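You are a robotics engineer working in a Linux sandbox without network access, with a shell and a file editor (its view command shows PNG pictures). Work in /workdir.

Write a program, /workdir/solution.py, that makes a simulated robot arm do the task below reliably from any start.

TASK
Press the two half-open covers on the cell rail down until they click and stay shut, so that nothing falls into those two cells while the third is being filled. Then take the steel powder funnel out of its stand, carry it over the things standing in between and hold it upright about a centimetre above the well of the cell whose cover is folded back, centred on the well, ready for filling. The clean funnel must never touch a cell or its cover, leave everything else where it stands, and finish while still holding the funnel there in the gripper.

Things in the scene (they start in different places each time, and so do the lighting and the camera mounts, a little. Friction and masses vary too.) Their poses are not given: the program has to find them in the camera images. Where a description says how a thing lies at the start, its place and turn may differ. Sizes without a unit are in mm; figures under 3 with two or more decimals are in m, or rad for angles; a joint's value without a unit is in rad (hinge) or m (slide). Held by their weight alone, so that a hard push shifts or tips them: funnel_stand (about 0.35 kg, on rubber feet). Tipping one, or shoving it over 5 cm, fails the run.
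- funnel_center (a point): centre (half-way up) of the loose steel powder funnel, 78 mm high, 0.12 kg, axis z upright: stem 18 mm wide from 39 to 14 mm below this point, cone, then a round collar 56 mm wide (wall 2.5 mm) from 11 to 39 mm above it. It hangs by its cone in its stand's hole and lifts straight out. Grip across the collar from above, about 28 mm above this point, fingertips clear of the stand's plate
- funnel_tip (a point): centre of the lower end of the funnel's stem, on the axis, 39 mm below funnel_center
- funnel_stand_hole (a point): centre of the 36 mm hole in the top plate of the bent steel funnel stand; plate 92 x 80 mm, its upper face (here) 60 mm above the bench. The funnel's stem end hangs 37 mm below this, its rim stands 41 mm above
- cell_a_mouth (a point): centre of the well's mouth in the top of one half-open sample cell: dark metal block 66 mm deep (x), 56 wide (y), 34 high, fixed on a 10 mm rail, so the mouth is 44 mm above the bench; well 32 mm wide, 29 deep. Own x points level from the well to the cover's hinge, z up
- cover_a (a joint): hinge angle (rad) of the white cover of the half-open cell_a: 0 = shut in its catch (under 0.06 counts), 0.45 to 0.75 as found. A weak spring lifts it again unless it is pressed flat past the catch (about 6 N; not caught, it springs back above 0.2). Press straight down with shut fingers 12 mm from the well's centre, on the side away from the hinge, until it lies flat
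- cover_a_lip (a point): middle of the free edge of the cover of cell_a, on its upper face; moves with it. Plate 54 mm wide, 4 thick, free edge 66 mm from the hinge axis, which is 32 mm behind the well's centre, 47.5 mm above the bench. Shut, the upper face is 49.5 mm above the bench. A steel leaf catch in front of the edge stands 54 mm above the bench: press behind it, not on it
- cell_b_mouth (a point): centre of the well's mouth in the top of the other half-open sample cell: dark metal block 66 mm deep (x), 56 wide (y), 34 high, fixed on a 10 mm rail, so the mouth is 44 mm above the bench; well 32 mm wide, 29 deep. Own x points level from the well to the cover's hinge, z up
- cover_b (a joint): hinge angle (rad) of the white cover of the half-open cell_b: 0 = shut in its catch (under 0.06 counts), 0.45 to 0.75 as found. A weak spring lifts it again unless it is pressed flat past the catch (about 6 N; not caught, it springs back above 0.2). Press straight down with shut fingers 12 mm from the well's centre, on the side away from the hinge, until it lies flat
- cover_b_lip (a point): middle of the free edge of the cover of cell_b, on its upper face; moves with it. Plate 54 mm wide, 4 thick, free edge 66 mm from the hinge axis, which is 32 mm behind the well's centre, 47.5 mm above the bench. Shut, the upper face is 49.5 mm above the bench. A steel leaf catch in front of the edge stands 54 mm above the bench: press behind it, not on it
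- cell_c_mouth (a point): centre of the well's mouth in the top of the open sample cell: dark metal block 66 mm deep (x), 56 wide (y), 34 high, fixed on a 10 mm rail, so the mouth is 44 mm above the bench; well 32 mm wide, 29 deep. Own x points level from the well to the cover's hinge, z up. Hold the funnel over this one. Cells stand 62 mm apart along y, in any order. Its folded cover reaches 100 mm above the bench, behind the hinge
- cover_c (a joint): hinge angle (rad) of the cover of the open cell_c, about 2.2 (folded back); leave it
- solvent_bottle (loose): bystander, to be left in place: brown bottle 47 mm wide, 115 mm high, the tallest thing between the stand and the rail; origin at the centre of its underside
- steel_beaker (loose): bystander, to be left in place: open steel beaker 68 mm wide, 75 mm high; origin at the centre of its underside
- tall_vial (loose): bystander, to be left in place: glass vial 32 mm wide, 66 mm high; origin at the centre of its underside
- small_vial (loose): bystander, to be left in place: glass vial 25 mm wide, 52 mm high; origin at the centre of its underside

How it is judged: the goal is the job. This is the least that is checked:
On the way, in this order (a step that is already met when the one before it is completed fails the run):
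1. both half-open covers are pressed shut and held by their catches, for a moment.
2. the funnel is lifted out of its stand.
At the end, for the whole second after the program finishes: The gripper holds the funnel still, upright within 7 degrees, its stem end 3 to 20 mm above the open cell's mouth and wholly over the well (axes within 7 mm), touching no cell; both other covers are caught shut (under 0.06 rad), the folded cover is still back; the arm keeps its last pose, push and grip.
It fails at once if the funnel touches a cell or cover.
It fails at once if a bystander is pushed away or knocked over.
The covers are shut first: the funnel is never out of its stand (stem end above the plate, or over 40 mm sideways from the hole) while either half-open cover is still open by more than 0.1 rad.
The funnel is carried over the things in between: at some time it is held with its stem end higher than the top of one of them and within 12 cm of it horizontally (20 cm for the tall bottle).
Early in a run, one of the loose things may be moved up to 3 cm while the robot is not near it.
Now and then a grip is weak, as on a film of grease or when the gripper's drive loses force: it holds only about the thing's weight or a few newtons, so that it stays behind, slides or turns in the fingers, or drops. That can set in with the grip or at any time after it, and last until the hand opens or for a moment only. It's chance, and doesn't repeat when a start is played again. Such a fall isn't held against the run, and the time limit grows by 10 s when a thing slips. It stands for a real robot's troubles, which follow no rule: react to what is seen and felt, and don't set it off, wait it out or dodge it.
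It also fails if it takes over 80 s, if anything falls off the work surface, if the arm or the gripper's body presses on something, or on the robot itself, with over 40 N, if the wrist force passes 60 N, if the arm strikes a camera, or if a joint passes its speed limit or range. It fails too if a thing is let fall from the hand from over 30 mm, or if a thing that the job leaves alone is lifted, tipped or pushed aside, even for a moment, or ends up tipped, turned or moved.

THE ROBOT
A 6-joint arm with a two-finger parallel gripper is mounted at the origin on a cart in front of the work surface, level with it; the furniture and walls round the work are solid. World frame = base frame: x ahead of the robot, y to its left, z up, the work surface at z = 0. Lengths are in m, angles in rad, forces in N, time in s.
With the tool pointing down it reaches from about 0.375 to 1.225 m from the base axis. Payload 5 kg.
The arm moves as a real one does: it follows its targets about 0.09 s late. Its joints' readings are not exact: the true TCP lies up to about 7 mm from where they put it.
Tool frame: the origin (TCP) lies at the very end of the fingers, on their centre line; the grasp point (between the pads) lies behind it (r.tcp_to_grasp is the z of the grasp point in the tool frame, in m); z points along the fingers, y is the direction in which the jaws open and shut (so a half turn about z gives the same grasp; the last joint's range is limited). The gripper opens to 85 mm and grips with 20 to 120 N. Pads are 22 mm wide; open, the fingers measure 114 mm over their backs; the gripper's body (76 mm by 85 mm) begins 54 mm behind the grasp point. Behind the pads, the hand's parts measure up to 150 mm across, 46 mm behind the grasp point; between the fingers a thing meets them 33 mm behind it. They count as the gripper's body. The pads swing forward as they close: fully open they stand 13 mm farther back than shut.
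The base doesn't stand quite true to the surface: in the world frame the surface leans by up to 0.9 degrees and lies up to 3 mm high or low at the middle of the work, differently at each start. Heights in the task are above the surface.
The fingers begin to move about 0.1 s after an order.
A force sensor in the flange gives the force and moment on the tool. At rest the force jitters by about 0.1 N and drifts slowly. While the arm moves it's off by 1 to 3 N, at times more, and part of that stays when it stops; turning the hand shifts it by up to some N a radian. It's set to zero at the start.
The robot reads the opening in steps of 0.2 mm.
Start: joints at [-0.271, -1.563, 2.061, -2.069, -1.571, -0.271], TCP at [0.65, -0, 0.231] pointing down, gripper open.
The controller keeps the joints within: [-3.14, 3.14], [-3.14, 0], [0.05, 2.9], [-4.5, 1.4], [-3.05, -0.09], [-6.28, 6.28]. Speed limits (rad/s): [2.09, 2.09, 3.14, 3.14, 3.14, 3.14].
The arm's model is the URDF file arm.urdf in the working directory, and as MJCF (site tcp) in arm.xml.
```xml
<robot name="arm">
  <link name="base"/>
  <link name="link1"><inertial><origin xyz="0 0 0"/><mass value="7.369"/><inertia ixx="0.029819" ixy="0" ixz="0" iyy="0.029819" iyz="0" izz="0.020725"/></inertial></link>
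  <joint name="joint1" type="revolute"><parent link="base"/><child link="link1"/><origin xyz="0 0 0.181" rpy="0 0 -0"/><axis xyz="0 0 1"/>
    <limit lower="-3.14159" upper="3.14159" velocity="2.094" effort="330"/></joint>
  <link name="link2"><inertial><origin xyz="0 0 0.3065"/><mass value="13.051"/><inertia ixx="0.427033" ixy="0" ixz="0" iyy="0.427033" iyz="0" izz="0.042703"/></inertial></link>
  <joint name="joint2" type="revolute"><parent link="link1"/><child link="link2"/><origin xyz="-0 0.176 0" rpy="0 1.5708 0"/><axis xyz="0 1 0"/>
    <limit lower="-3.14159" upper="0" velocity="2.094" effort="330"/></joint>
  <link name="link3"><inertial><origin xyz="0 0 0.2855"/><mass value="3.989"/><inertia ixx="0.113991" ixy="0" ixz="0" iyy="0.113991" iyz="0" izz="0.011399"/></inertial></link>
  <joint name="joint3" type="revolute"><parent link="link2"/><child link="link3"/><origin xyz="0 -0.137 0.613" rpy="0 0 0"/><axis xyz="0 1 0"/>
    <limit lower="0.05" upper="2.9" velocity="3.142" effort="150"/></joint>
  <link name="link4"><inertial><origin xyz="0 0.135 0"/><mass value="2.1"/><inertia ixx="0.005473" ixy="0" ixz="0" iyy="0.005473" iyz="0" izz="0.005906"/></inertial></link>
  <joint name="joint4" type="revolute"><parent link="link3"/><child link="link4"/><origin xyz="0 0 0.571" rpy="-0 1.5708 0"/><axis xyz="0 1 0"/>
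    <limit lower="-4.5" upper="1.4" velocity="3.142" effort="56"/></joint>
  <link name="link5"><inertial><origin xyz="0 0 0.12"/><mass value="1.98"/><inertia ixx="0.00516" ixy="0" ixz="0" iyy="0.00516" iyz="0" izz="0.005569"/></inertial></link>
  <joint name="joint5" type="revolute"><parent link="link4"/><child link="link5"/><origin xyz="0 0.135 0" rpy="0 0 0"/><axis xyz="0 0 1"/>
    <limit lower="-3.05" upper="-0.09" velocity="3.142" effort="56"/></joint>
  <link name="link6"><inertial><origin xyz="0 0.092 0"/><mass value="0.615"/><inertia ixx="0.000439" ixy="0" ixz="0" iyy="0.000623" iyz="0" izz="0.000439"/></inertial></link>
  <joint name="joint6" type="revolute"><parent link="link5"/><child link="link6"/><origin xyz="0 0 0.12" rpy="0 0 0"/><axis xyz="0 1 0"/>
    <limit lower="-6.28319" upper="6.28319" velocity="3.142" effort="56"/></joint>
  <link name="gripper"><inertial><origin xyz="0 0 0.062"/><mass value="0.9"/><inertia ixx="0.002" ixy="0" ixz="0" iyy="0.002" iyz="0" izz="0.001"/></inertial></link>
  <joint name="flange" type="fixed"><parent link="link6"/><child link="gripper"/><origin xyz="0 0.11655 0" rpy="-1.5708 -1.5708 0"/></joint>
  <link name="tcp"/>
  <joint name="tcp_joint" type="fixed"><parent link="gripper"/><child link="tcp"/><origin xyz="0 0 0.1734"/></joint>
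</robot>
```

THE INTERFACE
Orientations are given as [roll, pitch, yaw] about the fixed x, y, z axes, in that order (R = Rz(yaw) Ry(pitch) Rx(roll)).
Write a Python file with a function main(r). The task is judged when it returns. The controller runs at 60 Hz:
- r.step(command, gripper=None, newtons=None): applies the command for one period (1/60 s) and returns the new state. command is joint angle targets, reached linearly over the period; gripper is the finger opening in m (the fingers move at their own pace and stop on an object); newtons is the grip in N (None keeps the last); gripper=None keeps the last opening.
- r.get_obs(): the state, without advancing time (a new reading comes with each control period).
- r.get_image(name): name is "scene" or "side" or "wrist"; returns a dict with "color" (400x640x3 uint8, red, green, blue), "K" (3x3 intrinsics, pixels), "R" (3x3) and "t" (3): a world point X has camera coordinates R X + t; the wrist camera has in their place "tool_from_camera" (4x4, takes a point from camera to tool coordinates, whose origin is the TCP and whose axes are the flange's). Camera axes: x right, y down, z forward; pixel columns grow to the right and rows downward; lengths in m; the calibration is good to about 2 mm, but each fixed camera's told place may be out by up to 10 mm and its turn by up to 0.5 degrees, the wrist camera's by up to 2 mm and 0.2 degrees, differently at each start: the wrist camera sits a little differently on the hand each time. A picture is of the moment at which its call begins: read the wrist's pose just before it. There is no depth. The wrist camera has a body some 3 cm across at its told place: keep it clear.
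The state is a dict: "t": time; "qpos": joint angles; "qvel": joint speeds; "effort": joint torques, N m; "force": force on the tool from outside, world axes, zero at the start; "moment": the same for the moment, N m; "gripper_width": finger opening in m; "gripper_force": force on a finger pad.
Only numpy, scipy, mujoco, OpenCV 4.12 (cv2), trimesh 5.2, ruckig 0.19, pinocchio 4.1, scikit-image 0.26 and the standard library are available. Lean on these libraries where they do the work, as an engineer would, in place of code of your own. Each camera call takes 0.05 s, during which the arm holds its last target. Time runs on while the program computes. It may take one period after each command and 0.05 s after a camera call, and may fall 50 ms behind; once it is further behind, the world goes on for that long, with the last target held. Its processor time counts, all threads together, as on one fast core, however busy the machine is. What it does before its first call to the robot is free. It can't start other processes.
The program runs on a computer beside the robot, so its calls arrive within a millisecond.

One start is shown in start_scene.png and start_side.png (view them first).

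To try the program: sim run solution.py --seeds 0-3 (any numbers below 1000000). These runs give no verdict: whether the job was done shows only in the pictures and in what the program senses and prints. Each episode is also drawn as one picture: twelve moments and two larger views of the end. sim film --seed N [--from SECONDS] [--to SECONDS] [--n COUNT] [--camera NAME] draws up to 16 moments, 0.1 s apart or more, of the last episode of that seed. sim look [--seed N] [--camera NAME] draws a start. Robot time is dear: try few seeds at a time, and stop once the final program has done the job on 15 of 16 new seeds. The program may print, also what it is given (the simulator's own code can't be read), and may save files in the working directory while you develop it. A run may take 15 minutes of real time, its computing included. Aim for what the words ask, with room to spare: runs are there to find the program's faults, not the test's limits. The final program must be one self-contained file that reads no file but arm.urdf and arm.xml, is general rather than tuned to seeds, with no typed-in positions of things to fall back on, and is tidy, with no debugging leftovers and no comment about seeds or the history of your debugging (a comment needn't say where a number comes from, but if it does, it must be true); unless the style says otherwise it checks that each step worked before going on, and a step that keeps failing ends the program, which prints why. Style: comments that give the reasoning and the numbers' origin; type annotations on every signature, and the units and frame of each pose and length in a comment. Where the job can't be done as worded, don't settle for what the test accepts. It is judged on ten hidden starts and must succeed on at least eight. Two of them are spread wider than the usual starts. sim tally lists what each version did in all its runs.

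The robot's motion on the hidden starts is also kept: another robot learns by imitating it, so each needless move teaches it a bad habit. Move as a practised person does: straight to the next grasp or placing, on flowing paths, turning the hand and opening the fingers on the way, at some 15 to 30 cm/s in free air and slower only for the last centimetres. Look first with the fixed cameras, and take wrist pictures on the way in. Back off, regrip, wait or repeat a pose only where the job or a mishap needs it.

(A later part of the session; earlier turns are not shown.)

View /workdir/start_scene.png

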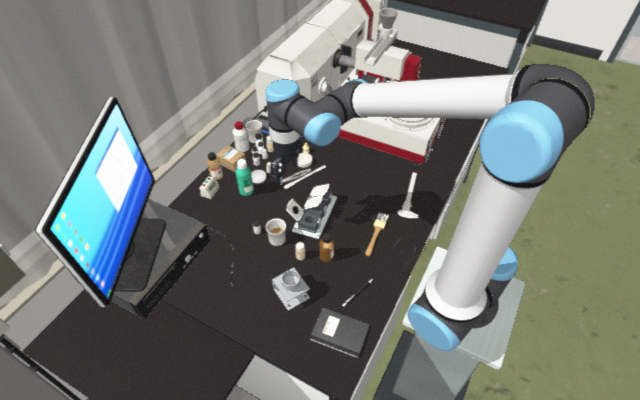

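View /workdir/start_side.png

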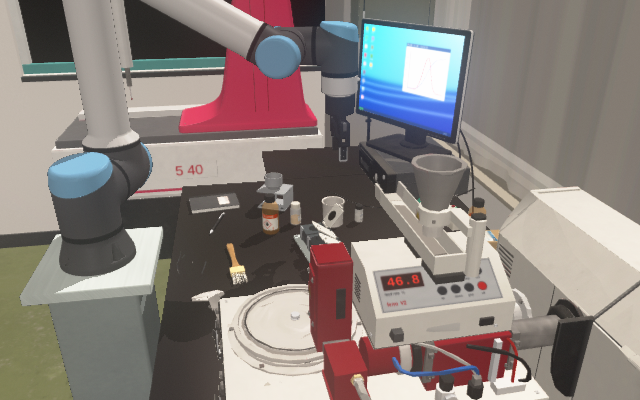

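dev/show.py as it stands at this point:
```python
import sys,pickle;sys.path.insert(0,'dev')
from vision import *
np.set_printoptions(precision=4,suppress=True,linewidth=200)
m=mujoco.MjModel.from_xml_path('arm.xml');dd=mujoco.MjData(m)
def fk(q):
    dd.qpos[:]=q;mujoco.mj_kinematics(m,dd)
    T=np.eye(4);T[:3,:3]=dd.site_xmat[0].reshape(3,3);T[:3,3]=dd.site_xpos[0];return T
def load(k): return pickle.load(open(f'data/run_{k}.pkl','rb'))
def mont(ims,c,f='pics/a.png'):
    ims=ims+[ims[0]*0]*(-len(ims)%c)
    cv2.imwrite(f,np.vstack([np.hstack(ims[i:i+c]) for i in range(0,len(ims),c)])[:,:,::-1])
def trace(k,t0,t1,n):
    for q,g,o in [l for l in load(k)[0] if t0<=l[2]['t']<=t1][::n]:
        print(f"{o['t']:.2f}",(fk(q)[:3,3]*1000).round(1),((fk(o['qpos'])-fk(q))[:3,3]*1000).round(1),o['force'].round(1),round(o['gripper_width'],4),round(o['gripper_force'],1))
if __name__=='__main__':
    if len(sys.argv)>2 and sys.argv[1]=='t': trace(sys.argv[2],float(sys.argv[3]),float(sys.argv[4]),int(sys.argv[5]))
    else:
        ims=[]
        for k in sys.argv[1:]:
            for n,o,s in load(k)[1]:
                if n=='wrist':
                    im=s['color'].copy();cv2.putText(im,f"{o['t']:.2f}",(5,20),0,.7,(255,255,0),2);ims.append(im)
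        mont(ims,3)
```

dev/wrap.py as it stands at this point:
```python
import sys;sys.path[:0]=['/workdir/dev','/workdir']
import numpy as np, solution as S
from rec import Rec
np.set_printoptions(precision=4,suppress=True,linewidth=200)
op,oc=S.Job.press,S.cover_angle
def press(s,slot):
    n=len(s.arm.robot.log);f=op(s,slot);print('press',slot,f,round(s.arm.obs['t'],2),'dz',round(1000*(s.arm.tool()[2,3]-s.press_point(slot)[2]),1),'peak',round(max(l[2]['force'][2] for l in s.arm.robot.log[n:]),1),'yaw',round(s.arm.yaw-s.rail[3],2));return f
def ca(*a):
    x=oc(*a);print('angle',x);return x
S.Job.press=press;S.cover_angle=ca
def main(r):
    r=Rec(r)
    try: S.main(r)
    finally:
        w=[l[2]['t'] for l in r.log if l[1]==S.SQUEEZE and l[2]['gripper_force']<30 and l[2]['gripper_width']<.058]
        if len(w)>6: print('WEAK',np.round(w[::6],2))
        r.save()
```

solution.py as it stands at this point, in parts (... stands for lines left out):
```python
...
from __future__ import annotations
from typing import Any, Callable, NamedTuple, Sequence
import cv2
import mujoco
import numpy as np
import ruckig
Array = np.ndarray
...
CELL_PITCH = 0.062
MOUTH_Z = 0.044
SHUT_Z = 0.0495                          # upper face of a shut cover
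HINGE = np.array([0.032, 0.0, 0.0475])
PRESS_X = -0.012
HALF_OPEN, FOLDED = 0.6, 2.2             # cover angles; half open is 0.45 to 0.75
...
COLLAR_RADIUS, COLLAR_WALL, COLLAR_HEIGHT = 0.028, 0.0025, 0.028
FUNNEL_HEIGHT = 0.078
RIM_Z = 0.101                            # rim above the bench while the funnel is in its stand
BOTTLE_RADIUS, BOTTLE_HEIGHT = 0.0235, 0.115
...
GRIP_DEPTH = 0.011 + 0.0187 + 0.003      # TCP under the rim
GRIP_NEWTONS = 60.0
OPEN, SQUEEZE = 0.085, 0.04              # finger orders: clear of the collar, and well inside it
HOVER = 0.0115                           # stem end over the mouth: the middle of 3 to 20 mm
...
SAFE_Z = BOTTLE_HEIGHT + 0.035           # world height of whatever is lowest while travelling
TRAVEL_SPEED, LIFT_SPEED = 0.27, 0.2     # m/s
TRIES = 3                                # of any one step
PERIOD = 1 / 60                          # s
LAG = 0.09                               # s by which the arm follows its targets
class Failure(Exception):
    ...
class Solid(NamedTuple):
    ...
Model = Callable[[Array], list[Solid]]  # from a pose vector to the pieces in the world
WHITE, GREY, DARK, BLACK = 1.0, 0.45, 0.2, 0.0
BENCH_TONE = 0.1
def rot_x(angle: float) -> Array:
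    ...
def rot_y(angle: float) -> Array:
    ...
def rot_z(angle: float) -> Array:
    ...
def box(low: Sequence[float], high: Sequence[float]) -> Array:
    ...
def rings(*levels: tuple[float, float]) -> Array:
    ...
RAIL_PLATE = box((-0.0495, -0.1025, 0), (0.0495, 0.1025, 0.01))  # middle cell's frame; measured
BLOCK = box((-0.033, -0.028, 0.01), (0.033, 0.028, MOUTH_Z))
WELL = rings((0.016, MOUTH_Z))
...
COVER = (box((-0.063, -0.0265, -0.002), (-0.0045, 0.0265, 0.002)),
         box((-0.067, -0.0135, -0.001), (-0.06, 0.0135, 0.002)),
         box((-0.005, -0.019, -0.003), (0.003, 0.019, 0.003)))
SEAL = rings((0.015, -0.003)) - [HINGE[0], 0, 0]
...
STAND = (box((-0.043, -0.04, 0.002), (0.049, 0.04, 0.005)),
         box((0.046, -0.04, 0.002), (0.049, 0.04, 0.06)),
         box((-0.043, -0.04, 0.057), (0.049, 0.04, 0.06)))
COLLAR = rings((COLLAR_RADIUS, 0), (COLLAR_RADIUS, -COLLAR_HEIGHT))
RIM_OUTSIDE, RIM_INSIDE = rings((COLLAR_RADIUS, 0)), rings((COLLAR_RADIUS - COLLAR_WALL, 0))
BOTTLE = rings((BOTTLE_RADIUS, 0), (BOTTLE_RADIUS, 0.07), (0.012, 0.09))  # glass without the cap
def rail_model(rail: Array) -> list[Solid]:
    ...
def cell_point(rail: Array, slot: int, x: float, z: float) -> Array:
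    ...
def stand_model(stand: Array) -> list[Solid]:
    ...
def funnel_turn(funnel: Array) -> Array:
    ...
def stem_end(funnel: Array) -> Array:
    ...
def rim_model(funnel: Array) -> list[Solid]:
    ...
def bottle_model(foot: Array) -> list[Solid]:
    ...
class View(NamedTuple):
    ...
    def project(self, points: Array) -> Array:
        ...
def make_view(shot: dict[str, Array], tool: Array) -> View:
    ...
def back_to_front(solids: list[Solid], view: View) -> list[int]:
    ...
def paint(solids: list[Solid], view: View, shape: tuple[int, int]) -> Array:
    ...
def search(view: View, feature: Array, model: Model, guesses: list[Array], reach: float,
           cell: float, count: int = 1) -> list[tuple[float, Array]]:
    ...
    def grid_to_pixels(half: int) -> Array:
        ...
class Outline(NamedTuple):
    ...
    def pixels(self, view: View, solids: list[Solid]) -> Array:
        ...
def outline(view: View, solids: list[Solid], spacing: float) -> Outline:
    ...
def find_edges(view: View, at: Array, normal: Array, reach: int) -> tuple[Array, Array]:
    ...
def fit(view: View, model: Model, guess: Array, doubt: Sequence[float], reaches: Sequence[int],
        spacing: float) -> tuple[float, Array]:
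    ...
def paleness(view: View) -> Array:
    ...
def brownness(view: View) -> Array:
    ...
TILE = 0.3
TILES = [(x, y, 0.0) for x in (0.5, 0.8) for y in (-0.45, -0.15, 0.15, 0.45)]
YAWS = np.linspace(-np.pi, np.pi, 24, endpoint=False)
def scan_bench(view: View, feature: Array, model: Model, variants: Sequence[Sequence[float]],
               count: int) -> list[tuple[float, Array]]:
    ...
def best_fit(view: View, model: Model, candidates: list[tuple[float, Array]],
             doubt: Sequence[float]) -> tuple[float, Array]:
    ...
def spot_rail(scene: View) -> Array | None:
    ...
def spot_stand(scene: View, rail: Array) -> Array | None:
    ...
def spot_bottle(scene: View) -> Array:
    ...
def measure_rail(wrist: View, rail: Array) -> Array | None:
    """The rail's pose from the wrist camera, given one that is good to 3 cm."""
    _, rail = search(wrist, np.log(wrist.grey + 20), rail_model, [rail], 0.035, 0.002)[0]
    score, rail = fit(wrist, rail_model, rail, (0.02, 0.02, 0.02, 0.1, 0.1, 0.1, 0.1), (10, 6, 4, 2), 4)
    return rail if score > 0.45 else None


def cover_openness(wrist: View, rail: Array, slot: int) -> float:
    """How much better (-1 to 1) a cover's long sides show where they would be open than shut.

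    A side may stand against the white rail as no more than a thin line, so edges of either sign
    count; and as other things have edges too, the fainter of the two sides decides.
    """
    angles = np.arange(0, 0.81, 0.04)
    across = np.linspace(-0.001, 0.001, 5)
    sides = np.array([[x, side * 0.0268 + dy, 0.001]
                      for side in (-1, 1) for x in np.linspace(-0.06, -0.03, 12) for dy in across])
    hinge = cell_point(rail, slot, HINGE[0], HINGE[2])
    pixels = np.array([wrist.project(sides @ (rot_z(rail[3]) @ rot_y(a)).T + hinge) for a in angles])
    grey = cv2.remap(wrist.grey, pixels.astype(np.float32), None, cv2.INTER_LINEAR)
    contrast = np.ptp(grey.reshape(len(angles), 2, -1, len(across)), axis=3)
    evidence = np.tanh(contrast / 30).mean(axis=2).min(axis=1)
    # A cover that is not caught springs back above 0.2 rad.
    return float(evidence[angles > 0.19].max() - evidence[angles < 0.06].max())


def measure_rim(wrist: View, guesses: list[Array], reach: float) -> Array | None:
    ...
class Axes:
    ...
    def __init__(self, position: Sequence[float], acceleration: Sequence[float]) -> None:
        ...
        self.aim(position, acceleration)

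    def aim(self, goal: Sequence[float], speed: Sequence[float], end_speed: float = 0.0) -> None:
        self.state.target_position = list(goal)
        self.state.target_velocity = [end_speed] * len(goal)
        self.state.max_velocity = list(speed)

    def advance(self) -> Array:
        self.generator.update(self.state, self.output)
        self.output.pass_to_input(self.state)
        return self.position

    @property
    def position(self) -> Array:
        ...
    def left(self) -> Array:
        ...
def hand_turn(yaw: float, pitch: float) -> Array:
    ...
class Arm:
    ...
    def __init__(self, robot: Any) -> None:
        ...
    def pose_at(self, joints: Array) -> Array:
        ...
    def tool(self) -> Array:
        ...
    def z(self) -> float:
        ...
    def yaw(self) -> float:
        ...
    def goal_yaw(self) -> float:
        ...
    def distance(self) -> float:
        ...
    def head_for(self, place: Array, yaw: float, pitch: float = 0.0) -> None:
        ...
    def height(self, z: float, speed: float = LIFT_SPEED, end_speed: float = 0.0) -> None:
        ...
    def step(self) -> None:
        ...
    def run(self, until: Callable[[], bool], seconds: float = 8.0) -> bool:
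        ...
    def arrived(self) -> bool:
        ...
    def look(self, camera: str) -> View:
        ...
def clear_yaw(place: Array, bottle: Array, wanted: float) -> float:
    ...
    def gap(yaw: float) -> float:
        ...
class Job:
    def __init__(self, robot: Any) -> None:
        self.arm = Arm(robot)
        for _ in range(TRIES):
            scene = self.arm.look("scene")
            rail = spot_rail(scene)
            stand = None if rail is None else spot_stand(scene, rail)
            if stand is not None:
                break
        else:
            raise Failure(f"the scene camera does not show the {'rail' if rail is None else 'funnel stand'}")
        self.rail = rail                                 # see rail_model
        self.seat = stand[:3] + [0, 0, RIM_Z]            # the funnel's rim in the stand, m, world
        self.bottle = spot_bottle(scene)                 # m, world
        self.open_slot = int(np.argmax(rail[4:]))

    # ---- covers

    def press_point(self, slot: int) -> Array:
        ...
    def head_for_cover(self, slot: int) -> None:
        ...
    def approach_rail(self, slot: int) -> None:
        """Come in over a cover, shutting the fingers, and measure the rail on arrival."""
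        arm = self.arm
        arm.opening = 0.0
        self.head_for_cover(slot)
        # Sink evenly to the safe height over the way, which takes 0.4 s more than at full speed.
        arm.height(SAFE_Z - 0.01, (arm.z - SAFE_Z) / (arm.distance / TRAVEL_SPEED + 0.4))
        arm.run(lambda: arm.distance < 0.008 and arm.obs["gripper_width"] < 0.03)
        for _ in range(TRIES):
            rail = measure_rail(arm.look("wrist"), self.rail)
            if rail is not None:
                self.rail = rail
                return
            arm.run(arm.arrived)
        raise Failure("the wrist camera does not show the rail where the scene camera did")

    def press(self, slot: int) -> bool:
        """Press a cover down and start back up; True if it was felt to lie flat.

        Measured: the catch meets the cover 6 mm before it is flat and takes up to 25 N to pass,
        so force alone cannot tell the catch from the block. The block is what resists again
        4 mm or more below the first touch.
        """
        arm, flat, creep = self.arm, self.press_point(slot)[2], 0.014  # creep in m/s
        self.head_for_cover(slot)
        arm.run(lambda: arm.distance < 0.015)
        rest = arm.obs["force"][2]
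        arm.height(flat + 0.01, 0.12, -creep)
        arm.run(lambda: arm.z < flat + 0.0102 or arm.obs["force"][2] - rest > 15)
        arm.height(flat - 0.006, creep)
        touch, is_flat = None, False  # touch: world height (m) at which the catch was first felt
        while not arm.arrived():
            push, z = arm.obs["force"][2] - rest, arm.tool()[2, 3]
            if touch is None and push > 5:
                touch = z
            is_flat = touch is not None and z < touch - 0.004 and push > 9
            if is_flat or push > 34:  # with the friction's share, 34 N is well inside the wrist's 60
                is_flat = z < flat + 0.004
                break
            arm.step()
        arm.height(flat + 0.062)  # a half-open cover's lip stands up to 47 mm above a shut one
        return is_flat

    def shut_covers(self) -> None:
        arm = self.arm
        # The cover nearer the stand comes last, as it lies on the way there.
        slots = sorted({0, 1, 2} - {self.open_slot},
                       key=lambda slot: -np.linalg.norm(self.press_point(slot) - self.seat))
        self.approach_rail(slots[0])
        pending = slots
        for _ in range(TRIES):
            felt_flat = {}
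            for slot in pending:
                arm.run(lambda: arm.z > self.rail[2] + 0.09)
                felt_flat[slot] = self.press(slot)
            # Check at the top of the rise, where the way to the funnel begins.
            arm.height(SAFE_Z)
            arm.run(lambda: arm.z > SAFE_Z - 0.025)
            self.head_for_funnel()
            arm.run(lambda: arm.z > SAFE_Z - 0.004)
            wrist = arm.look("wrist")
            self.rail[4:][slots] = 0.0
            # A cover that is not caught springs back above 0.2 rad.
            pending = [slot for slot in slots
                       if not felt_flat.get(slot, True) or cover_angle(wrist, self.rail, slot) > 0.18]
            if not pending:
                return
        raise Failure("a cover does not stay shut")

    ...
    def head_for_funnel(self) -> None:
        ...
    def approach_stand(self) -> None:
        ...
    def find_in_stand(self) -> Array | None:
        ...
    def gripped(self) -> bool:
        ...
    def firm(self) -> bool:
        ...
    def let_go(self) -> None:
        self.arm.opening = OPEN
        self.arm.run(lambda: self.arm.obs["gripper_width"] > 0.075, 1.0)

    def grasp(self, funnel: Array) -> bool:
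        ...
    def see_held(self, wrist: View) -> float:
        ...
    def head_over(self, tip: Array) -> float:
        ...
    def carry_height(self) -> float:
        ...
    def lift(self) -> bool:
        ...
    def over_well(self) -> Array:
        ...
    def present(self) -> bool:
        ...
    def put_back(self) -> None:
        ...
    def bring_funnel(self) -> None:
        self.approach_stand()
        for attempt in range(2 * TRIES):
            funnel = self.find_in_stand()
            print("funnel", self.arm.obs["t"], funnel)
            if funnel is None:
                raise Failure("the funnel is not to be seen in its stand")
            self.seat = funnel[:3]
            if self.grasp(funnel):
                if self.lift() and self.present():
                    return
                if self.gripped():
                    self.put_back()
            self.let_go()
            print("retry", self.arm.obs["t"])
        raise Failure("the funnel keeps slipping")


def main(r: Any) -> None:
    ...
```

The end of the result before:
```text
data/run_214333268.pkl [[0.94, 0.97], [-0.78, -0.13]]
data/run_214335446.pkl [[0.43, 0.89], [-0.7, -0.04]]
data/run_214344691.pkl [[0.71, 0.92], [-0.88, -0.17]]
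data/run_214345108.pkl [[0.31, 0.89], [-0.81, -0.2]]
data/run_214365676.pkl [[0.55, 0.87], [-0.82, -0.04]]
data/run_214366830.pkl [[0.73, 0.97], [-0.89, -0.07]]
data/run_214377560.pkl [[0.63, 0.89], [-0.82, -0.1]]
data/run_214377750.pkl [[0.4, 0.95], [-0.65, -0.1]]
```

```bash
cd /workdir; python - <<'E'
s=open('solution.py').read()
a=s.index("        arm, flat, creep =");b=s.index("    def shut_covers(")
s=s[:a]+'''        arm, creep = self.arm, 0.014  # m/s: the arm is stiff, about 16 N/mm, and stops late
        flat = self.felt_flat.get(slot, self.press_point(slot)[2])
        self.head_for_cover(slot)
        arm.run(lambda: arm.distance < 0.015)
        rest = arm.obs["force"][2]

        def push() -> float:
            return arm.obs["force"][2] - rest

        arm.height(flat + 0.011, 0.12, -creep)
        arm.run(lambda: arm.z < flat + 0.0112 or push() > 10)
        arm.height(flat - 0.006, creep)
        arm.run(lambda: push() > 5 or arm.arrived())
        block = max(arm.tool()[2, 3] - 0.004, flat + 0.0015)  # world height under which it is the block
        # With the overshoot and the friction's share, 30 N stays inside the wrist's 60.
        arm.run(lambda: push() > (5 if arm.tool()[2, 3] < block else 30) or arm.arrived())
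        z = arm.tool()[2, 3]
        is_flat = push() > 5 and z < max(block, flat + 0.004)
        if is_flat:
            self.felt_flat[slot] = z
        arm.vertical.halt([z])
        arm.height(flat + 0.062)  # a half-open cover's lip stands up to 47 mm above a shut one
        return is_flat

'''+s[b:]
s=s.replace('''    def advance(self)''','''    def halt(self, position: Sequence[float]) -> None:
        """Stop dead at a position, which takes back the targets' lead over the arm."""
        self.state.current_position = self.state.target_position = list(position)
        self.state.current_velocity = self.state.current_acceleration = [0.0] * len(position)

    def advance(self)''')
s=s.replace('''            felt_flat = {}
            for slot in pending:
                arm.run(lambda: arm.z > self.rail[2] + 0.09)
                felt_flat[slot] = self.press(slot)
''','''            for slot in pending:
                arm.run(lambda: arm.z > self.rail[2] + 0.09)
                self.press(slot)
''').replace('''            # A cover that is not caught springs back above 0.2 rad.
            pending = [slot for slot in slots
                       if not felt_flat.get(slot, True) or cover_angle(wrist, self.rail, slot) > 0.18]
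''','''            pending = [slot for slot in slots
                       if slot not in self.felt_flat or cover_openness(wrist, self.rail, slot) > 0.2]
''').replace('''        is_flat = push() > 5 and z < max(block, flat + 0.004)
        if is_flat:
''','''        if push() > 5 and z < max(block, flat + 0.004):
''').replace("        return is_flat\n","").replace("def press(self, slot: int) -> bool","def press(self, slot: int) -> None").replace("start back up; True if it was felt to lie flat.","start back up, noting the height at which it was felt to lie flat.")
s=s.replace('''        self.open_slot = int(np.argmax(rail[4:]))
''','''        self.open_slot = int(np.argmax(rail[4:]))
        self.felt_flat: dict[int, float] = {}            # by slot: TCP height on the shut cover, m, world
        self.held = np.zeros(5)                          # the funnel in the hand; see see_held
''')
s=s.replace('''            self.let_go()
            print("retry", self.arm.obs["t"])
''','''            self.let_go()
            print("retry", self.arm.obs["t"])
''').replace('''        self.arm.opening = OPEN
        self.arm.run(lambda: self.arm.obs["gripper_width"] > 0.075, 1.0)
''','''        arm = self.arm
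        arm.opening = OPEN
        arm.height(arm.z)
        arm.run(lambda: arm.obs["gripper_width"] > 0.075, 1.0)
''')
open('solution.py','w').write(s)
s=open('dev/wrap.py').read().replace('cover_angle','cover_openness').replace("f=op(s,slot)","op(s,slot);f=slot in s.felt_flat").replace("print('angle',x)","print('openness',round(x,2))")
open('dev/wrap.py','w').write(s)
E
sim run dev/wrap.py --seeds 8-15 | grep -v drawn
```

```text
seed 8: ran (17.51 s, 0.47 s of it while the program computed)
  peaks (forces smoothed over 0.04 s; joint_speed as a share of its limit): {'wrist_N': 58.7, 'joint_speed': 0.26}
  printed:
    press 1 True 3.66 dz -0.1 peak 25.2 yaw 0.0
    press 2 True 6.06 dz -0.4 peak 20.2 yaw 0.0
    openness -0.79
    openness -0.0
    funnel 8.625 [0.4785 0.3249 0.0996 0.0058 0.0188]
    retry 11.4917
    funnel 11.4917 [ 0.4798  0.3243  0.1021  0.007  -0.0058]
    held 12.86 [ 0.0001  0.0001  0.0324  0.0053 -0.0076] 66.41876027384569
    rail 0.797153024911032 [ 0.0002  0.0001 -0.0005 -0.0022  0.      0.      0.    ]
    held 15.26 [ 0.0001  0.0001  0.0325  0.0108 -0.007 ] 66.4140898018195
    held 16.16 [ 0.0001  0.0001  0.0323  0.0048 -0.0085] 66.39156008712234
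    saved 214554766
seed 9: ran (12.82 s, 0.29 s of it while the program computed)
  peaks (forces smoothed over 0.04 s; joint_speed as a share of its limit): {'wrist_N': 15.56, 'joint_speed': 0.24}
  printed:
    press 1 True 3.01 dz 0.7 peak 17.1 yaw 0.0
    press 2 True 5.34 dz 0.3 peak 16.9 yaw -0.0
    openness -0.76
    openness -0.1
    funnel 7.1083 [0.5814 0.1964 0.099  0.0039 0.0224]
    held 9.01 [ 0.0004 -0.0013  0.0334 -0.0097  0.01  ] 63.4785109119548
    rail 0.772972972972973 [ 0.0003 -0.     -0.0001  0.0021  0.      0.      0.    ]
    held 10.57 [ 0.0005 -0.0013  0.0335 -0.0103  0.0073] 63.50585847365437
    held 11.47 [ 0.0004 -0.0013  0.0333 -0.0096  0.0122] 63.533471404225565
    saved 214539803
seed 10: ran (12.06 s, 0.33 s of it while the program computed)
  peaks (forces smoothed over 0.04 s; joint_speed as a share of its limit): {'wrist_N': 15.34, 'joint_speed': 0.2}
  printed:
    press 0 True 2.81 dz 1.7 peak 16.5 yaw 0.0
    press 2 True 5.24 dz 2.4 peak 16.5 yaw -0.0
    openness -0.81
    openness -0.08
    funnel 6.8417 [ 0.4757  0.182   0.1042  0.0009 -0.0066]
    held 8.71 [ 0.0004  0.0007  0.0323 -0.0018  0.0001] 68.49563079938974
    rail 0.8033826638477801 [ 0.0002 -0.0008  0.0008  0.0008  0.      0.      0.    ]
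    held 9.81 [ 0.0004  0.0007  0.0323 -0.0018  0.001 ] 68.50136940390249
    held 10.71 [ 0.0004  0.0007  0.0322 -0.0029  0.0028] 68.50489046365675
    saved 214539695
seed 11: ran (13.62 s, 0.3 s of it while the program computed)
  peaks (forces smoothed over 0.04 s; joint_speed as a share of its limit): {'wrist_N': 14.93, 'joint_speed': 0.24}
  printed:
    press 0 True 3.83 dz 0.1 peak 17.7 yaw -0.0
    press 1 True 6.23 dz -0.4 peak 16.9 yaw -0.0
    openness 0.01
    openness 0.94
    press 1 True 8.9 dz -0.6 peak 8.9 yaw -0.0
    openness 0.0
    openness 0.94
    press 1 True 11.55 dz -0.5 peak 7.3 yaw -0.0
    openness 0.0
    openness 0.94
    Stopped: a cover does not stay shut.
    saved 214534575
seed 12: ran (14.25 s, 0.28 s of it while the program computed)
  peaks (forces smoothed over 0.04 s; joint_speed as a share of its limit): {'wrist_N': 16.74, 'joint_speed': 0.2}
  printed:
    press 0 True 2.92 dz -1.0 peak 17.9 yaw -0.0
    press 2 True 5.45 dz 1.4 peak 17.0 yaw -0.0
    openness -0.81
    openness -0.06
    funnel 7.05 [ 0.5802  0.269   0.1026 -0.0045 -0.0186]
    retry 8.9833
    funnel 8.9833 [ 0.5806  0.2688  0.1026  0.0032 -0.0112]
    held 10.78 [ 0.0002 -0.0005  0.0325  0.0015 -0.0059] 66.57934101672461
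    rail 0.7641509433962265 [ 0.0001  0.0001 -0.0009 -0.0013  0.      0.      0.    ]
    held 12.03 [ 0.0002 -0.0005  0.0326  0.0027 -0.0074] 66.58225343621623
    held 12.9 [ 0.0002 -0.0005  0.0325  0.0013 -0.0065] 66.51465854547914
    WEAK [8.1  8.48 8.58]
    saved 214639684
seed 13: ran (13.94 s, 0.53 s of it while the program computed)
  peaks (forces smoothed over 0.04 s; joint_speed as a share of its limit): {'wrist_N': 15.88, 'joint_speed': 0.28}
  printed:
    press 1 True 3.48 dz -0.2 peak 17.3 yaw 0.0
    press 2 True 5.84 dz 0.1 peak 18.1 yaw 0.0
    openness -0.53
    openness -0.13
    funnel 7.9417 [ 0.5019  0.3157  0.1045  0.0049 -0.0001]
    held 9.82 [ 0.0004 -0.0015  0.0325 -0.0097  0.0034] 63.090093651699135
    rail 0.7481884057971014 [-0.     -0.      0.0001 -0.      0.      0.      0.    ]
    held 11.71 [ 0.0004 -0.0015  0.0325 -0.0091  0.0031] 63.12292917500599
    held 12.59 [ 0.0004 -0.0015  0.0324 -0.01   -0.0009] 63.13635711943789
    saved 214577439
seed 14: ran (12.72 s, 0.27 s of it while the program computed)
  peaks (forces smoothed over 0.04 s; joint_speed as a share of its limit): {'wrist_N': 15.3, 'joint_speed': 0.24}
  printed:
    press 1 True 2.9 dz -0.7 peak 16.2 yaw 0.0
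    press 2 True 5.33 dz -0.8 peak 17.3 yaw 0.0
    openness -0.71
    openness -0.21
    funnel 7.0833 [ 0.4429  0.1928  0.0989 -0.0007 -0.0083]
    held 9.0 [ 0.0005 -0.001   0.0326 -0.0068 -0.0123] 63.33162917580921
    rail 0.7671232876712328 [ 0.0001  0.0003 -0.001  -0.0018  0.      0.      0.    ]
    held 10.47 [ 0.0005 -0.001   0.0326 -0.007  -0.0135] 63.33833824537578
    held 11.37 [ 0.0004 -0.001   0.0326 -0.0061 -0.0131] 63.35989318336942
    saved 214572997
seed 15: ran (14.02 s, 0.31 s of it while the program computed)
  peaks (forces smoothed over 0.04 s; joint_speed as a share of its limit): {'wrist_N': 15.4, 'joint_speed': 0.24}
  printed:
    press 0 True 3.11 dz 1.5 peak 18.8 yaw 0.0
    press 2 True 5.79 dz -1.1 peak 17.2 yaw -0.0
    openness -0.87
    openness -0.02
    funnel 8.0583 [ 0.624   0.3259  0.1037 -0.0078  0.0182]
    held 9.96 [0.0001 0.001  0.0333 0.025  0.0057] 63.26492943251651
    rail 0.5794573643410853 [ 0.0001  0.0002  0.0009 -0.0001  0.      0.      0.    ]
    held 11.78 [0.     0.0009 0.0333 0.0248 0.0052] 63.275278741539296
    held 12.68 [0.     0.0009 0.0332 0.0254 0.0066] 63.29705838590144
    saved 214593382
8 run
```

```bash
cd /workdir; python dev/show.py t 214554766 8.5 11.6 4;python dev/show.py t 214639684 7.7 9.6 4; cat > dev/t9.py <<'E'
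import sys,glob;sys.path.insert(0,'.')
import solution as S, numpy as np,cv2
from show import load,fk,mont
sh=load('214534575')[1];V=[S.make_view(s,fk(o['qpos'])) for n,o,s in sh]
r0=S.spot_rail(V[0]);rail=S.measure_rail(V[1],r0);print(r0,rail)
ims=[]
for i,v in enumerate(V[1:3]):
    if i: rail[4:6]=0
    im=v.colour.copy();so=S.rail_model(rail)
    for q in S.outline(v,so,4).pixels(v,so): cv2.circle(im,tuple(q.round().astype(int)),0,(255,0,0))
    ims.append(im);print(S.fit(v,S.rail_model,rail,(.02,.02,.02,.1,.1,.1,.1),(10,6,4,2),4))
ims+=[s['color'] for n,o,s in load('214554766')[1][3:5]]
mont([cv2.resize(i,None,fx=1.5,fy=1.5) for i in ims],2)
E
python dev/t9.py
```

View /workdir/pics/a.png

```text
8.51 [504.2 292.  150. ] [  2.3 -16.8   0.1] [-1.   2.1 -0.3] 0.085 0.0
8.57 [502.4 301.8 148.7] [  2.3 -13.    1.3] [-0.9  0.7 -0.9] 0.085 0.0
8.69 [500.6 308.5 145.6] [ 1.2 -4.   1.9] [ 0.1  2.7 -0.5] 0.085 0.0
8.76 [498.1 312.5 142.3] [ 2.6 -4.4  3.6] [0.  2.1 0.7] 0.085 0.0
8.82 [493.4 315.6 139. ] [ 5.3 -4.   4.2] [0.6 1.5 0. ] 0.085 0.0
8.89 [487.3 318.8 136. ] [ 7.2 -3.9  3.8] [ 1.7  1.6 -0.6] 0.085 0.0
8.96 [481.9 321.9 134.7] [ 6.8 -3.9  2.1] [ 2.1 -0.1  0.2] 0.085 0.0
9.03 [479.  324.3 133.3] [ 4.2 -3.2  1.6] [ 0.   0.4 -1.2] 0.085 0.0
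9.09 [478.5 324.9 129.6] [ 1.3 -1.2  3.8] [-0.6  1.   1.7] 0.085 0.0
9.16 [478.5 324.9 122.5] [ 0.3 -0.1  7.9] [-0.5  0.6  1.4] 0.085 0.0
9.22 [478.5 324.9 112.9] [ 0.3  0.1 11.2] [-0.7  1.1  0.7] 0.085 0.0
9.29 [478.5 324.9 102.9] [ 0.2  0.1 12.3] [0.2 1.2 1.1] 0.085 0.0
9.36 [478.5 324.9  92.9] [ 0.1  0.1 12.4] [0.1 2.1 1.6] 0.085 0.0
9.43 [478.5 324.9  83. ] [ 0.1  0.  12.3] [-1.1  1.5 -1.4] 0.085 0.0
9.49 [478.5 324.9  74.4] [ 0.  0. 11.] [-1.9  2.8 -0.3] 0.085 0.0
9.56 [478.5 324.9  69. ] [-0.  -0.   7.6] [-1.   1.7 -0.8] 0.085 0.0
9.62 [478.5 324.9  67.1] [-0.2 -0.1  3.3] [-0.3  1.  -1. ] 0.085 0.0
9.69 [478.5 324.9  66.9] [-0.3 -0.1  0.6] [-0.2  0.7 -0.2] 0.0816 0.0
9.76 [478.5 324.9  66.9] [-0.2 -0.1 -0.1] [-0.1  0.9  0.3] 0.0728 0.0
9.82 [478.5 324.9  66.9] [-0.1 -0.  -0.1] [0.2 0.5 0.9] 0.0634 0.0
9.89 [478.5 324.9  66.9] [-0.  -0.1 -0. ] [-1.1 -1.6  9.3] 0.0538 55.8
9.96 [478.5 324.9  66.9] [ 0.1 -0.1  0.1] [-1.6 -2.   4.8] 0.0538 66.4
10.03 [478.5 324.9  67.7] [ 0.1 -0.1 -0.7] [-1.1 -1.8  3.8] 0.0538 66.5
10.09 [478.5 324.9  71.2] [-0.1 -0.1 -3.6] [-0.4  1.2 -1.1] 0.0538 65.6
10.16 [478.5 324.9  78.3] [-0.3 -0.1 -7.9] [-0.9  0.8 -2.8] 0.0542 32.7
10.22 [478.5 324.9  88.8] [ -0.4  -0.1 -12.2] [-0.3  0.5 -2.5] 0.0546 5.6
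10.29 [478.5 324.9 101.1] [ -0.4  -0.1 -14.9] [-0.7  2.4 -0.7] 0.0536 70.0
10.36 [478.5 324.9 112.8] [ -0.2  -0.1 -14.8] [-0.8  1.7 -2.1] 0.0536 70.1
10.43 [478.5 324.9 121.7] [  0.    0.  -11.9] [-0.9  2.6 -0.9] 0.0536 70.1
10.49 [478.5 324.9 127. ] [ 0.2  0.1 -7.6] [-1.4  1.1 -1.7] 0.0536 70.1
10.56 [478.5 324.9 128.8] [ 0.3  0.1 -3.1] [-0.9  1.  -0.4] 0.0536 70.1
10.62 [478.5 324.9 127. ] [0.3 0.1 1.3] [0.1 1.4 0.3] 0.0536 70.1
10.69 [478.5 324.9 121.7] [0.3 0.1 5.7] [-0.7  2.1  0.4] 0.0536 70.1
10.76 [478.5 324.9 114.1] [0.3 0.1 8.8] [-0.4  0.8 -0.3] 0.0536 70.1
10.82 [478.5 324.9 106.1] [0.2 0.1 9.8] [-0.2  0.9 -0.6] 0.0536 70.1
10.89 [478.5 324.9  98.1] [0.1 0.  9.9] [-0.7  0.7 -1. ] 0.0536 70.1
10.96 [478.5 324.9  90.1] [-0.  -0.   9.8] [-1.4  1.4 -0.4] 0.0536 70.1
11.03 [478.5 324.9  82.1] [-0.  -0.   9.8] [-0.2  1.7 -1.4] 0.0536 70.1
11.09 [478.5 324.9  74.5] [-0.1 -0.   9.4] [-0.7  1.4 -1.7] 0.0536 70.1
11.16 [478.5 324.9  69.1] [-0.1 -0.   7.1] [-0.6  2.1 -2.5] 0.0536 70.1
11.22 [478.5 324.9  67.1] [-0.3 -0.1  3.4] [ 0.   1.2 -0.8] 0.0536 70.2
11.29 [478.5 324.9  67. ] [0.6 0.  1.5] [-26.8 -10.3  61. ] 0.0536 77.4
11.36 [478.5 324.9  67.1] [0.7 0.1 1. ] [-0.1 -0.4 -1.7] 0.0571 0.0
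11.43 [478.5 324.9  67.1] [0.1 0.  0.2] [-0.5  1.4 -0.8] 0.0666 0.0
11.49 [478.5 324.9  67.1] [0. 0. 0.] [ 0.1  1.1 -0.5] 0.0758 0.0
7.70 [580.2 269.   79.4] [ 0.   0.  11.5] [0.  0.1 1.1] 0.085 0.0
7.77 [580.2 269.   73.1] [ 0.  -0.   8.6] [ 0.1  0.  -0.2] 0.085 0.0
7.83 [580.2 269.   70.3] [-0.2 -0.   4.4] [-0.9 -0.5 -0.5] 0.085 0.0
7.90 [580.2 269.   69.9] [-0.3 -0.1  1. ] [-0.6 -0.7 -0.9] 0.0837 0.0
7.97 [580.2 269.   69.9] [-0.2 -0.1 -0.1] [-0.7  0.1  0.4] 0.075 0.0
8.03 [580.2 269.   69.9] [-0.1 -0.  -0.1] [-0.5 -0.3  1. ] 0.0658 0.0
8.10 [580.2 269.   69.9] [-0.  -0.  -0.1] [-1.1 -0.1  0.7] 0.0562 0.0
8.17 [580.2 269.   69.9] [0.1 0.1 0.1] [-2.   1.2  4.3] 0.0538 64.9
8.23 [580.2 269.   70.3] [ 0.1  0.1 -0.2] [-1.8  1.4  3.3] 0.0538 64.9
8.30 [580.2 269.   73. ] [-0.   0.1 -2.6] [-0.6  0.2 -0.5] 0.0538 64.7
8.37 [580.2 269.   79.2] [-0.3 -0.  -6.8] [-1.  -0.6 -3.2] 0.0538 65.1
8.43 [580.2 269.   88.9] [ -0.4  -0.1 -11.3] [-0.7 -0.3 -1.8] 0.0544 9.0
8.50 [580.2 269.  101. ] [ -0.4  -0.1 -14.5] [-0.3  1.8 -1.7] 0.0544 5.3
8.57 [580.2 269.  113. ] [ -0.2  -0.  -15.1] [-1.2  0.1 -1.4] 0.0544 2.3
8.63 [580.2 269.  122.8] [  0.    0.  -12.8] [-0.6  0.2  0.5] 0.0459 0.0
8.70 [580.2 269.  129. ] [ 0.2  0.1 -8.6] [-0.4  0.   1. ] 0.0402 0.0
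8.77 [580.2 269.  131.6] [ 0.3  0.1 -4.1] [-0.8  0.7  0.6] 0.0459 0.0
8.83 [580.2 269.  130.8] [0.4 0.1 0.3] [-0.9  0.3  1.1] 0.0557 0.0
8.90 [580.2 269.  127.2] [0.4 0.1 3.9] [-2.1  0.1  1. ] 0.0654 0.0
8.97 [580.2 269.  123.1] [0.3 0.1 5.1] [-1.3  0.1  0.9] 0.0746 0.0
9.08 [580.4 268.9 120.7] [-0.3  0.   2. ] [-0.2  0.4  0.9] 0.085 0.0
9.15 [580.6 268.8 118.9] [-0.2  0.1  2.2] [-0.4 -0.1  0.6] 0.085 0.0
9.22 [580.6 268.8 115.5] [-0.   0.   3.8] [-0.8 -0.4  1.5] 0.085 0.0
9.28 [580.6 268.8 108.7] [0.2 0.  7.4] [-1.5  0.5  1.8] 0.085 0.0
9.35 [580.6 268.8  99.3] [ 0.3  0.1 10.9] [-1.3  0.3  1.2] 0.085 0.0
9.42 [580.6 268.8  89.3] [ 0.3  0.1 12.3] [-1.8 -0.   0.8] 0.085 0.0
9.48 [580.6 268.8  80. ] [ 0.1  0.  11.7] [-0.3  0.7  1.2] 0.085 0.0
9.55 [580.6 268.8  73.4] [-0.  -0.   8.9] [-0.3 -0.6 -0.3] 0.085 0.0
[ 0.4679 -0.2361  0.      0.0133  0.6399  0.552   2.2503] [ 0.4728 -0.234  -0.0001  0.0179  0.6189  0.4537  2.2427]
(0.6153846153846154, array([ 0.4728, -0.234 , -0.0002,  0.0178,  0.6177,  0.4144,  2.2422]))
(0.8263473053892215, array([ 0.4737, -0.2316, -0.0001,  0.0177, -0.0073, -0.0174,  2.24  ]))
```

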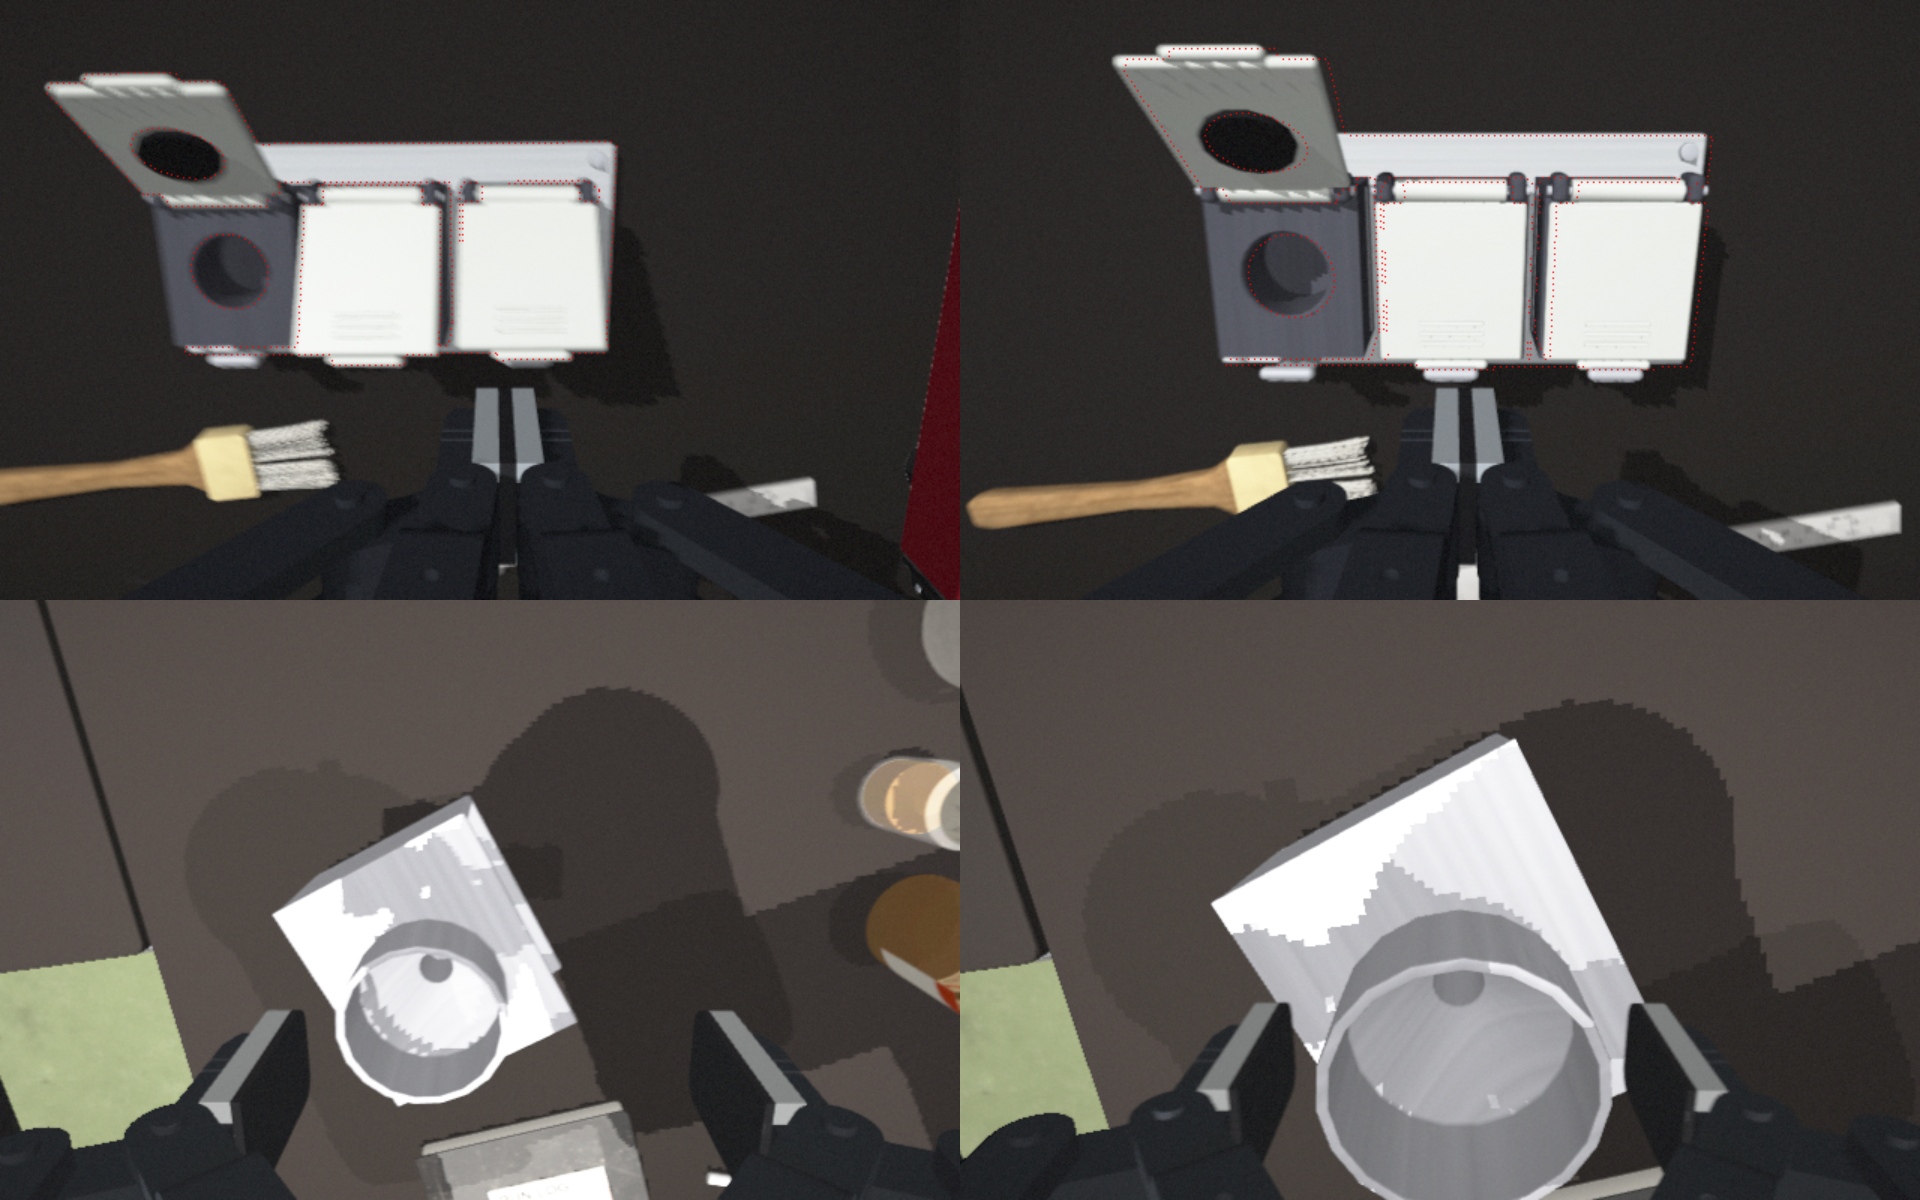

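```bash
cd /workdir; cat > dev/t10.py <<'E'
import sys,glob;sys.path.insert(0,'.')
import solution as S, numpy as np,cv2
from show import load,fk,mont
np.set_printoptions(precision=1)
for f in sorted(glob.glob('data/run_214[3-6]*')):
    sh=load(f[9:-4])[1];V=[S.make_view(s,fk(o['qpos'])) for n,o,s in sh]
    rail=S.measure_rail(V[1],S.spot_rail(V[0]));out=[]
    for i in (1,2,-2,-1):
        q=rail.copy()
        if i!=1:q[4:][q[4:]<1.5]=0
        e,p=S.fit(V[i],S.rail_model,q,(.01,.01,.01,.05,0,0,0),(8,5,3,2),4);o=sh[i][1]
        out.append((e,p[:3],(fk(o['qpos']+o['qvel']*1e-3)-fk(o['qpos']))[:3,3]*1e3))
    print(f[9:-4],*[f"| {e:.2f} {(p-out[-1][1])*1e3} v{(v*100).round().astype(int)}" for e,p,v in out])
E
python dev/t10.py
```

```text
214333268 | 0.77 [-0.3 -0.8  0.3] v[ -7 -15  -7] | 0.78 [0. 0. 0.] v[ 0  2 14] | 0.66 [-0.3 -0.9  0. ] v[ -7 -15  -7] | 0.78 [0. 0. 0.] v[ 0  2 14]
214335446 | 0.74 [-0.4  0.6  0.5] v[-12 -14  -5] | 0.73 [0. 0. 0.] v[ 3  3 13] | 0.59 [-0.4  0.6  0.3] v[-12 -14  -5] | 0.73 [0. 0. 0.] v[ 3  3 13]
214344691 | 0.83 [-0.8  0.1 -0.1] v[-14 -12  -6] | 0.79 [-0.4  0.1 -0.2] v[ 1  2 13] | 0.69 [ 0.  0. -0.] v[ -4 -14  -1] | 0.56 [0. 0. 0.] v[ 0  0 -1]
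214345108 | 0.69 [-0.4  0.3  0.4] v[-10 -14  -6] | 0.72 [ 0.3  0.4 -0.1] v[ 0  2 14] | 0.72 [0.  0.2 0.1] v[  0 -14  -1] | 0.62 [0. 0. 0.] v[ 0  0 -1]
214365676 | 0.73 [-0.4  0.3 -0.6] v[-15  -3  -7] | 0.73 [ 0.1 -0.  -0.4] v[ 2  1 14] | 0.67 [-0.3 -0.3 -0.2] v[-13 -12  -1] | 0.57 [0. 0. 0.] v[ 0  0 -1]
214366830 | 0.84 [-1.   0.2 -0.1] v[ -9 -14  -6] | 0.83 [-0.4  0.2 -0.3] v[ 0  2 14] | 0.76 [0.  0.1 0.1] v[  0 -15  -1] | 0.58 [0. 0. 0.] v[ 0  0 -1]
214377560 | 0.84 [-0.5  0.2 -0.2] v[ -1 -16 -10] | 0.74 [ 0.3  0.4 -0.4] v[-1  2 14] | 0.78 [-0.   0.2 -0.1] v[  9 -14  -1] | 0.57 [0. 0. 0.] v[ 0  0 -2]
214377750 | 0.78 [0.2 0.2 0.6] v[-16  -4  -7] | 0.72 [0.8 0.2 0.2] v[ 1  2 13] | 0.78 [-0.  -0.2  0.2] v[ -8 -13  -1] | 0.68 [0. 0. 0.] v[ 0  0 -1]
214534575 | 0.60 [-0.7 -2.5 -0.1] v[ -9 -14  -5] | 0.84 [ 0.1 -0.   0. ] v[ 2  2 14] | 0.83 [ 0. -0. -0.] v[ 1  2 14] | 0.82 [0. 0. 0.] v[ 1  2 14]
214539695 | 0.82 [-0.3  0.8 -0.4] v[ -4 -16 -12] | 0.71 [ 0.4  0.7 -0.5] v[-2  2 14] | 0.80 [-0.1  0.   0.4] v[ 12 -13  -1] | 0.61 [0. 0. 0.] v[ 0  0 -1]
214539803 | 0.83 [-0.1 -0.8  0.6] v[-14 -11  -9] | 0.84 [ 0.6 -0.3  1. ] v[ 1  3 13] | 0.77 [ 0.2 -0.8  0.5] v[ -1 -14  -1] | 0.56 [0. 0. 0.] v[ 0  0 -1]
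214554766 | 0.85 [-0.1 -0.6  0.6] v[ -7 -15  -7] | 0.82 [0.5 0.2 1. ] v[ 0  2 14] | 0.80 [ 0.2 -0.5  0.2] v[  3 -14  -1] | 0.59 [0. 0. 0.] v[ 0  0 -1]
214572997 | 0.80 [ 0.  -0.1  0.8] v[-13 -10 -12] | 0.80 [ 0.4  0.1 -0.1] v[-1  2 14] | 0.77 [ 0.2  0.2 -0.1] v[  7 -14  -1] | 0.66 [0. 0. 0.] v[ 0  0 -1]
214577439 | 0.77 [ 0.2  0.1 -0.1] v[-14  -7  -7] | 0.84 [0.6 0.4 0.2] v[ 2  2 14] | 0.76 [0.2 0.  0.1] v[  0 -14  -1] | 0.66 [0. 0. 0.] v[ 0  0 -2]
214593382 | 0.54 [-0.5 -1.1  0.4] v[ -4 -15  -8] | 0.72 [0.2 0.9 1.4] v[ 1  2 14] | 0.59 [-0.5 -0.5  1.1] v[  0 -15  -1] | 0.58 [0. 0. 0.] v[ 0  0 -1]
214639684 | 0.74 [-0.3 -0.1  0.2] v[  6 -14 -12] | 0.72 [ 0.   0.  -0.9] v[-1  3 13] | 0.75 [-0.2 -0.  -0.8] v[  6 -14  -1] | 0.58 [0. 0. 0.] v[ 0  0 -1]
```

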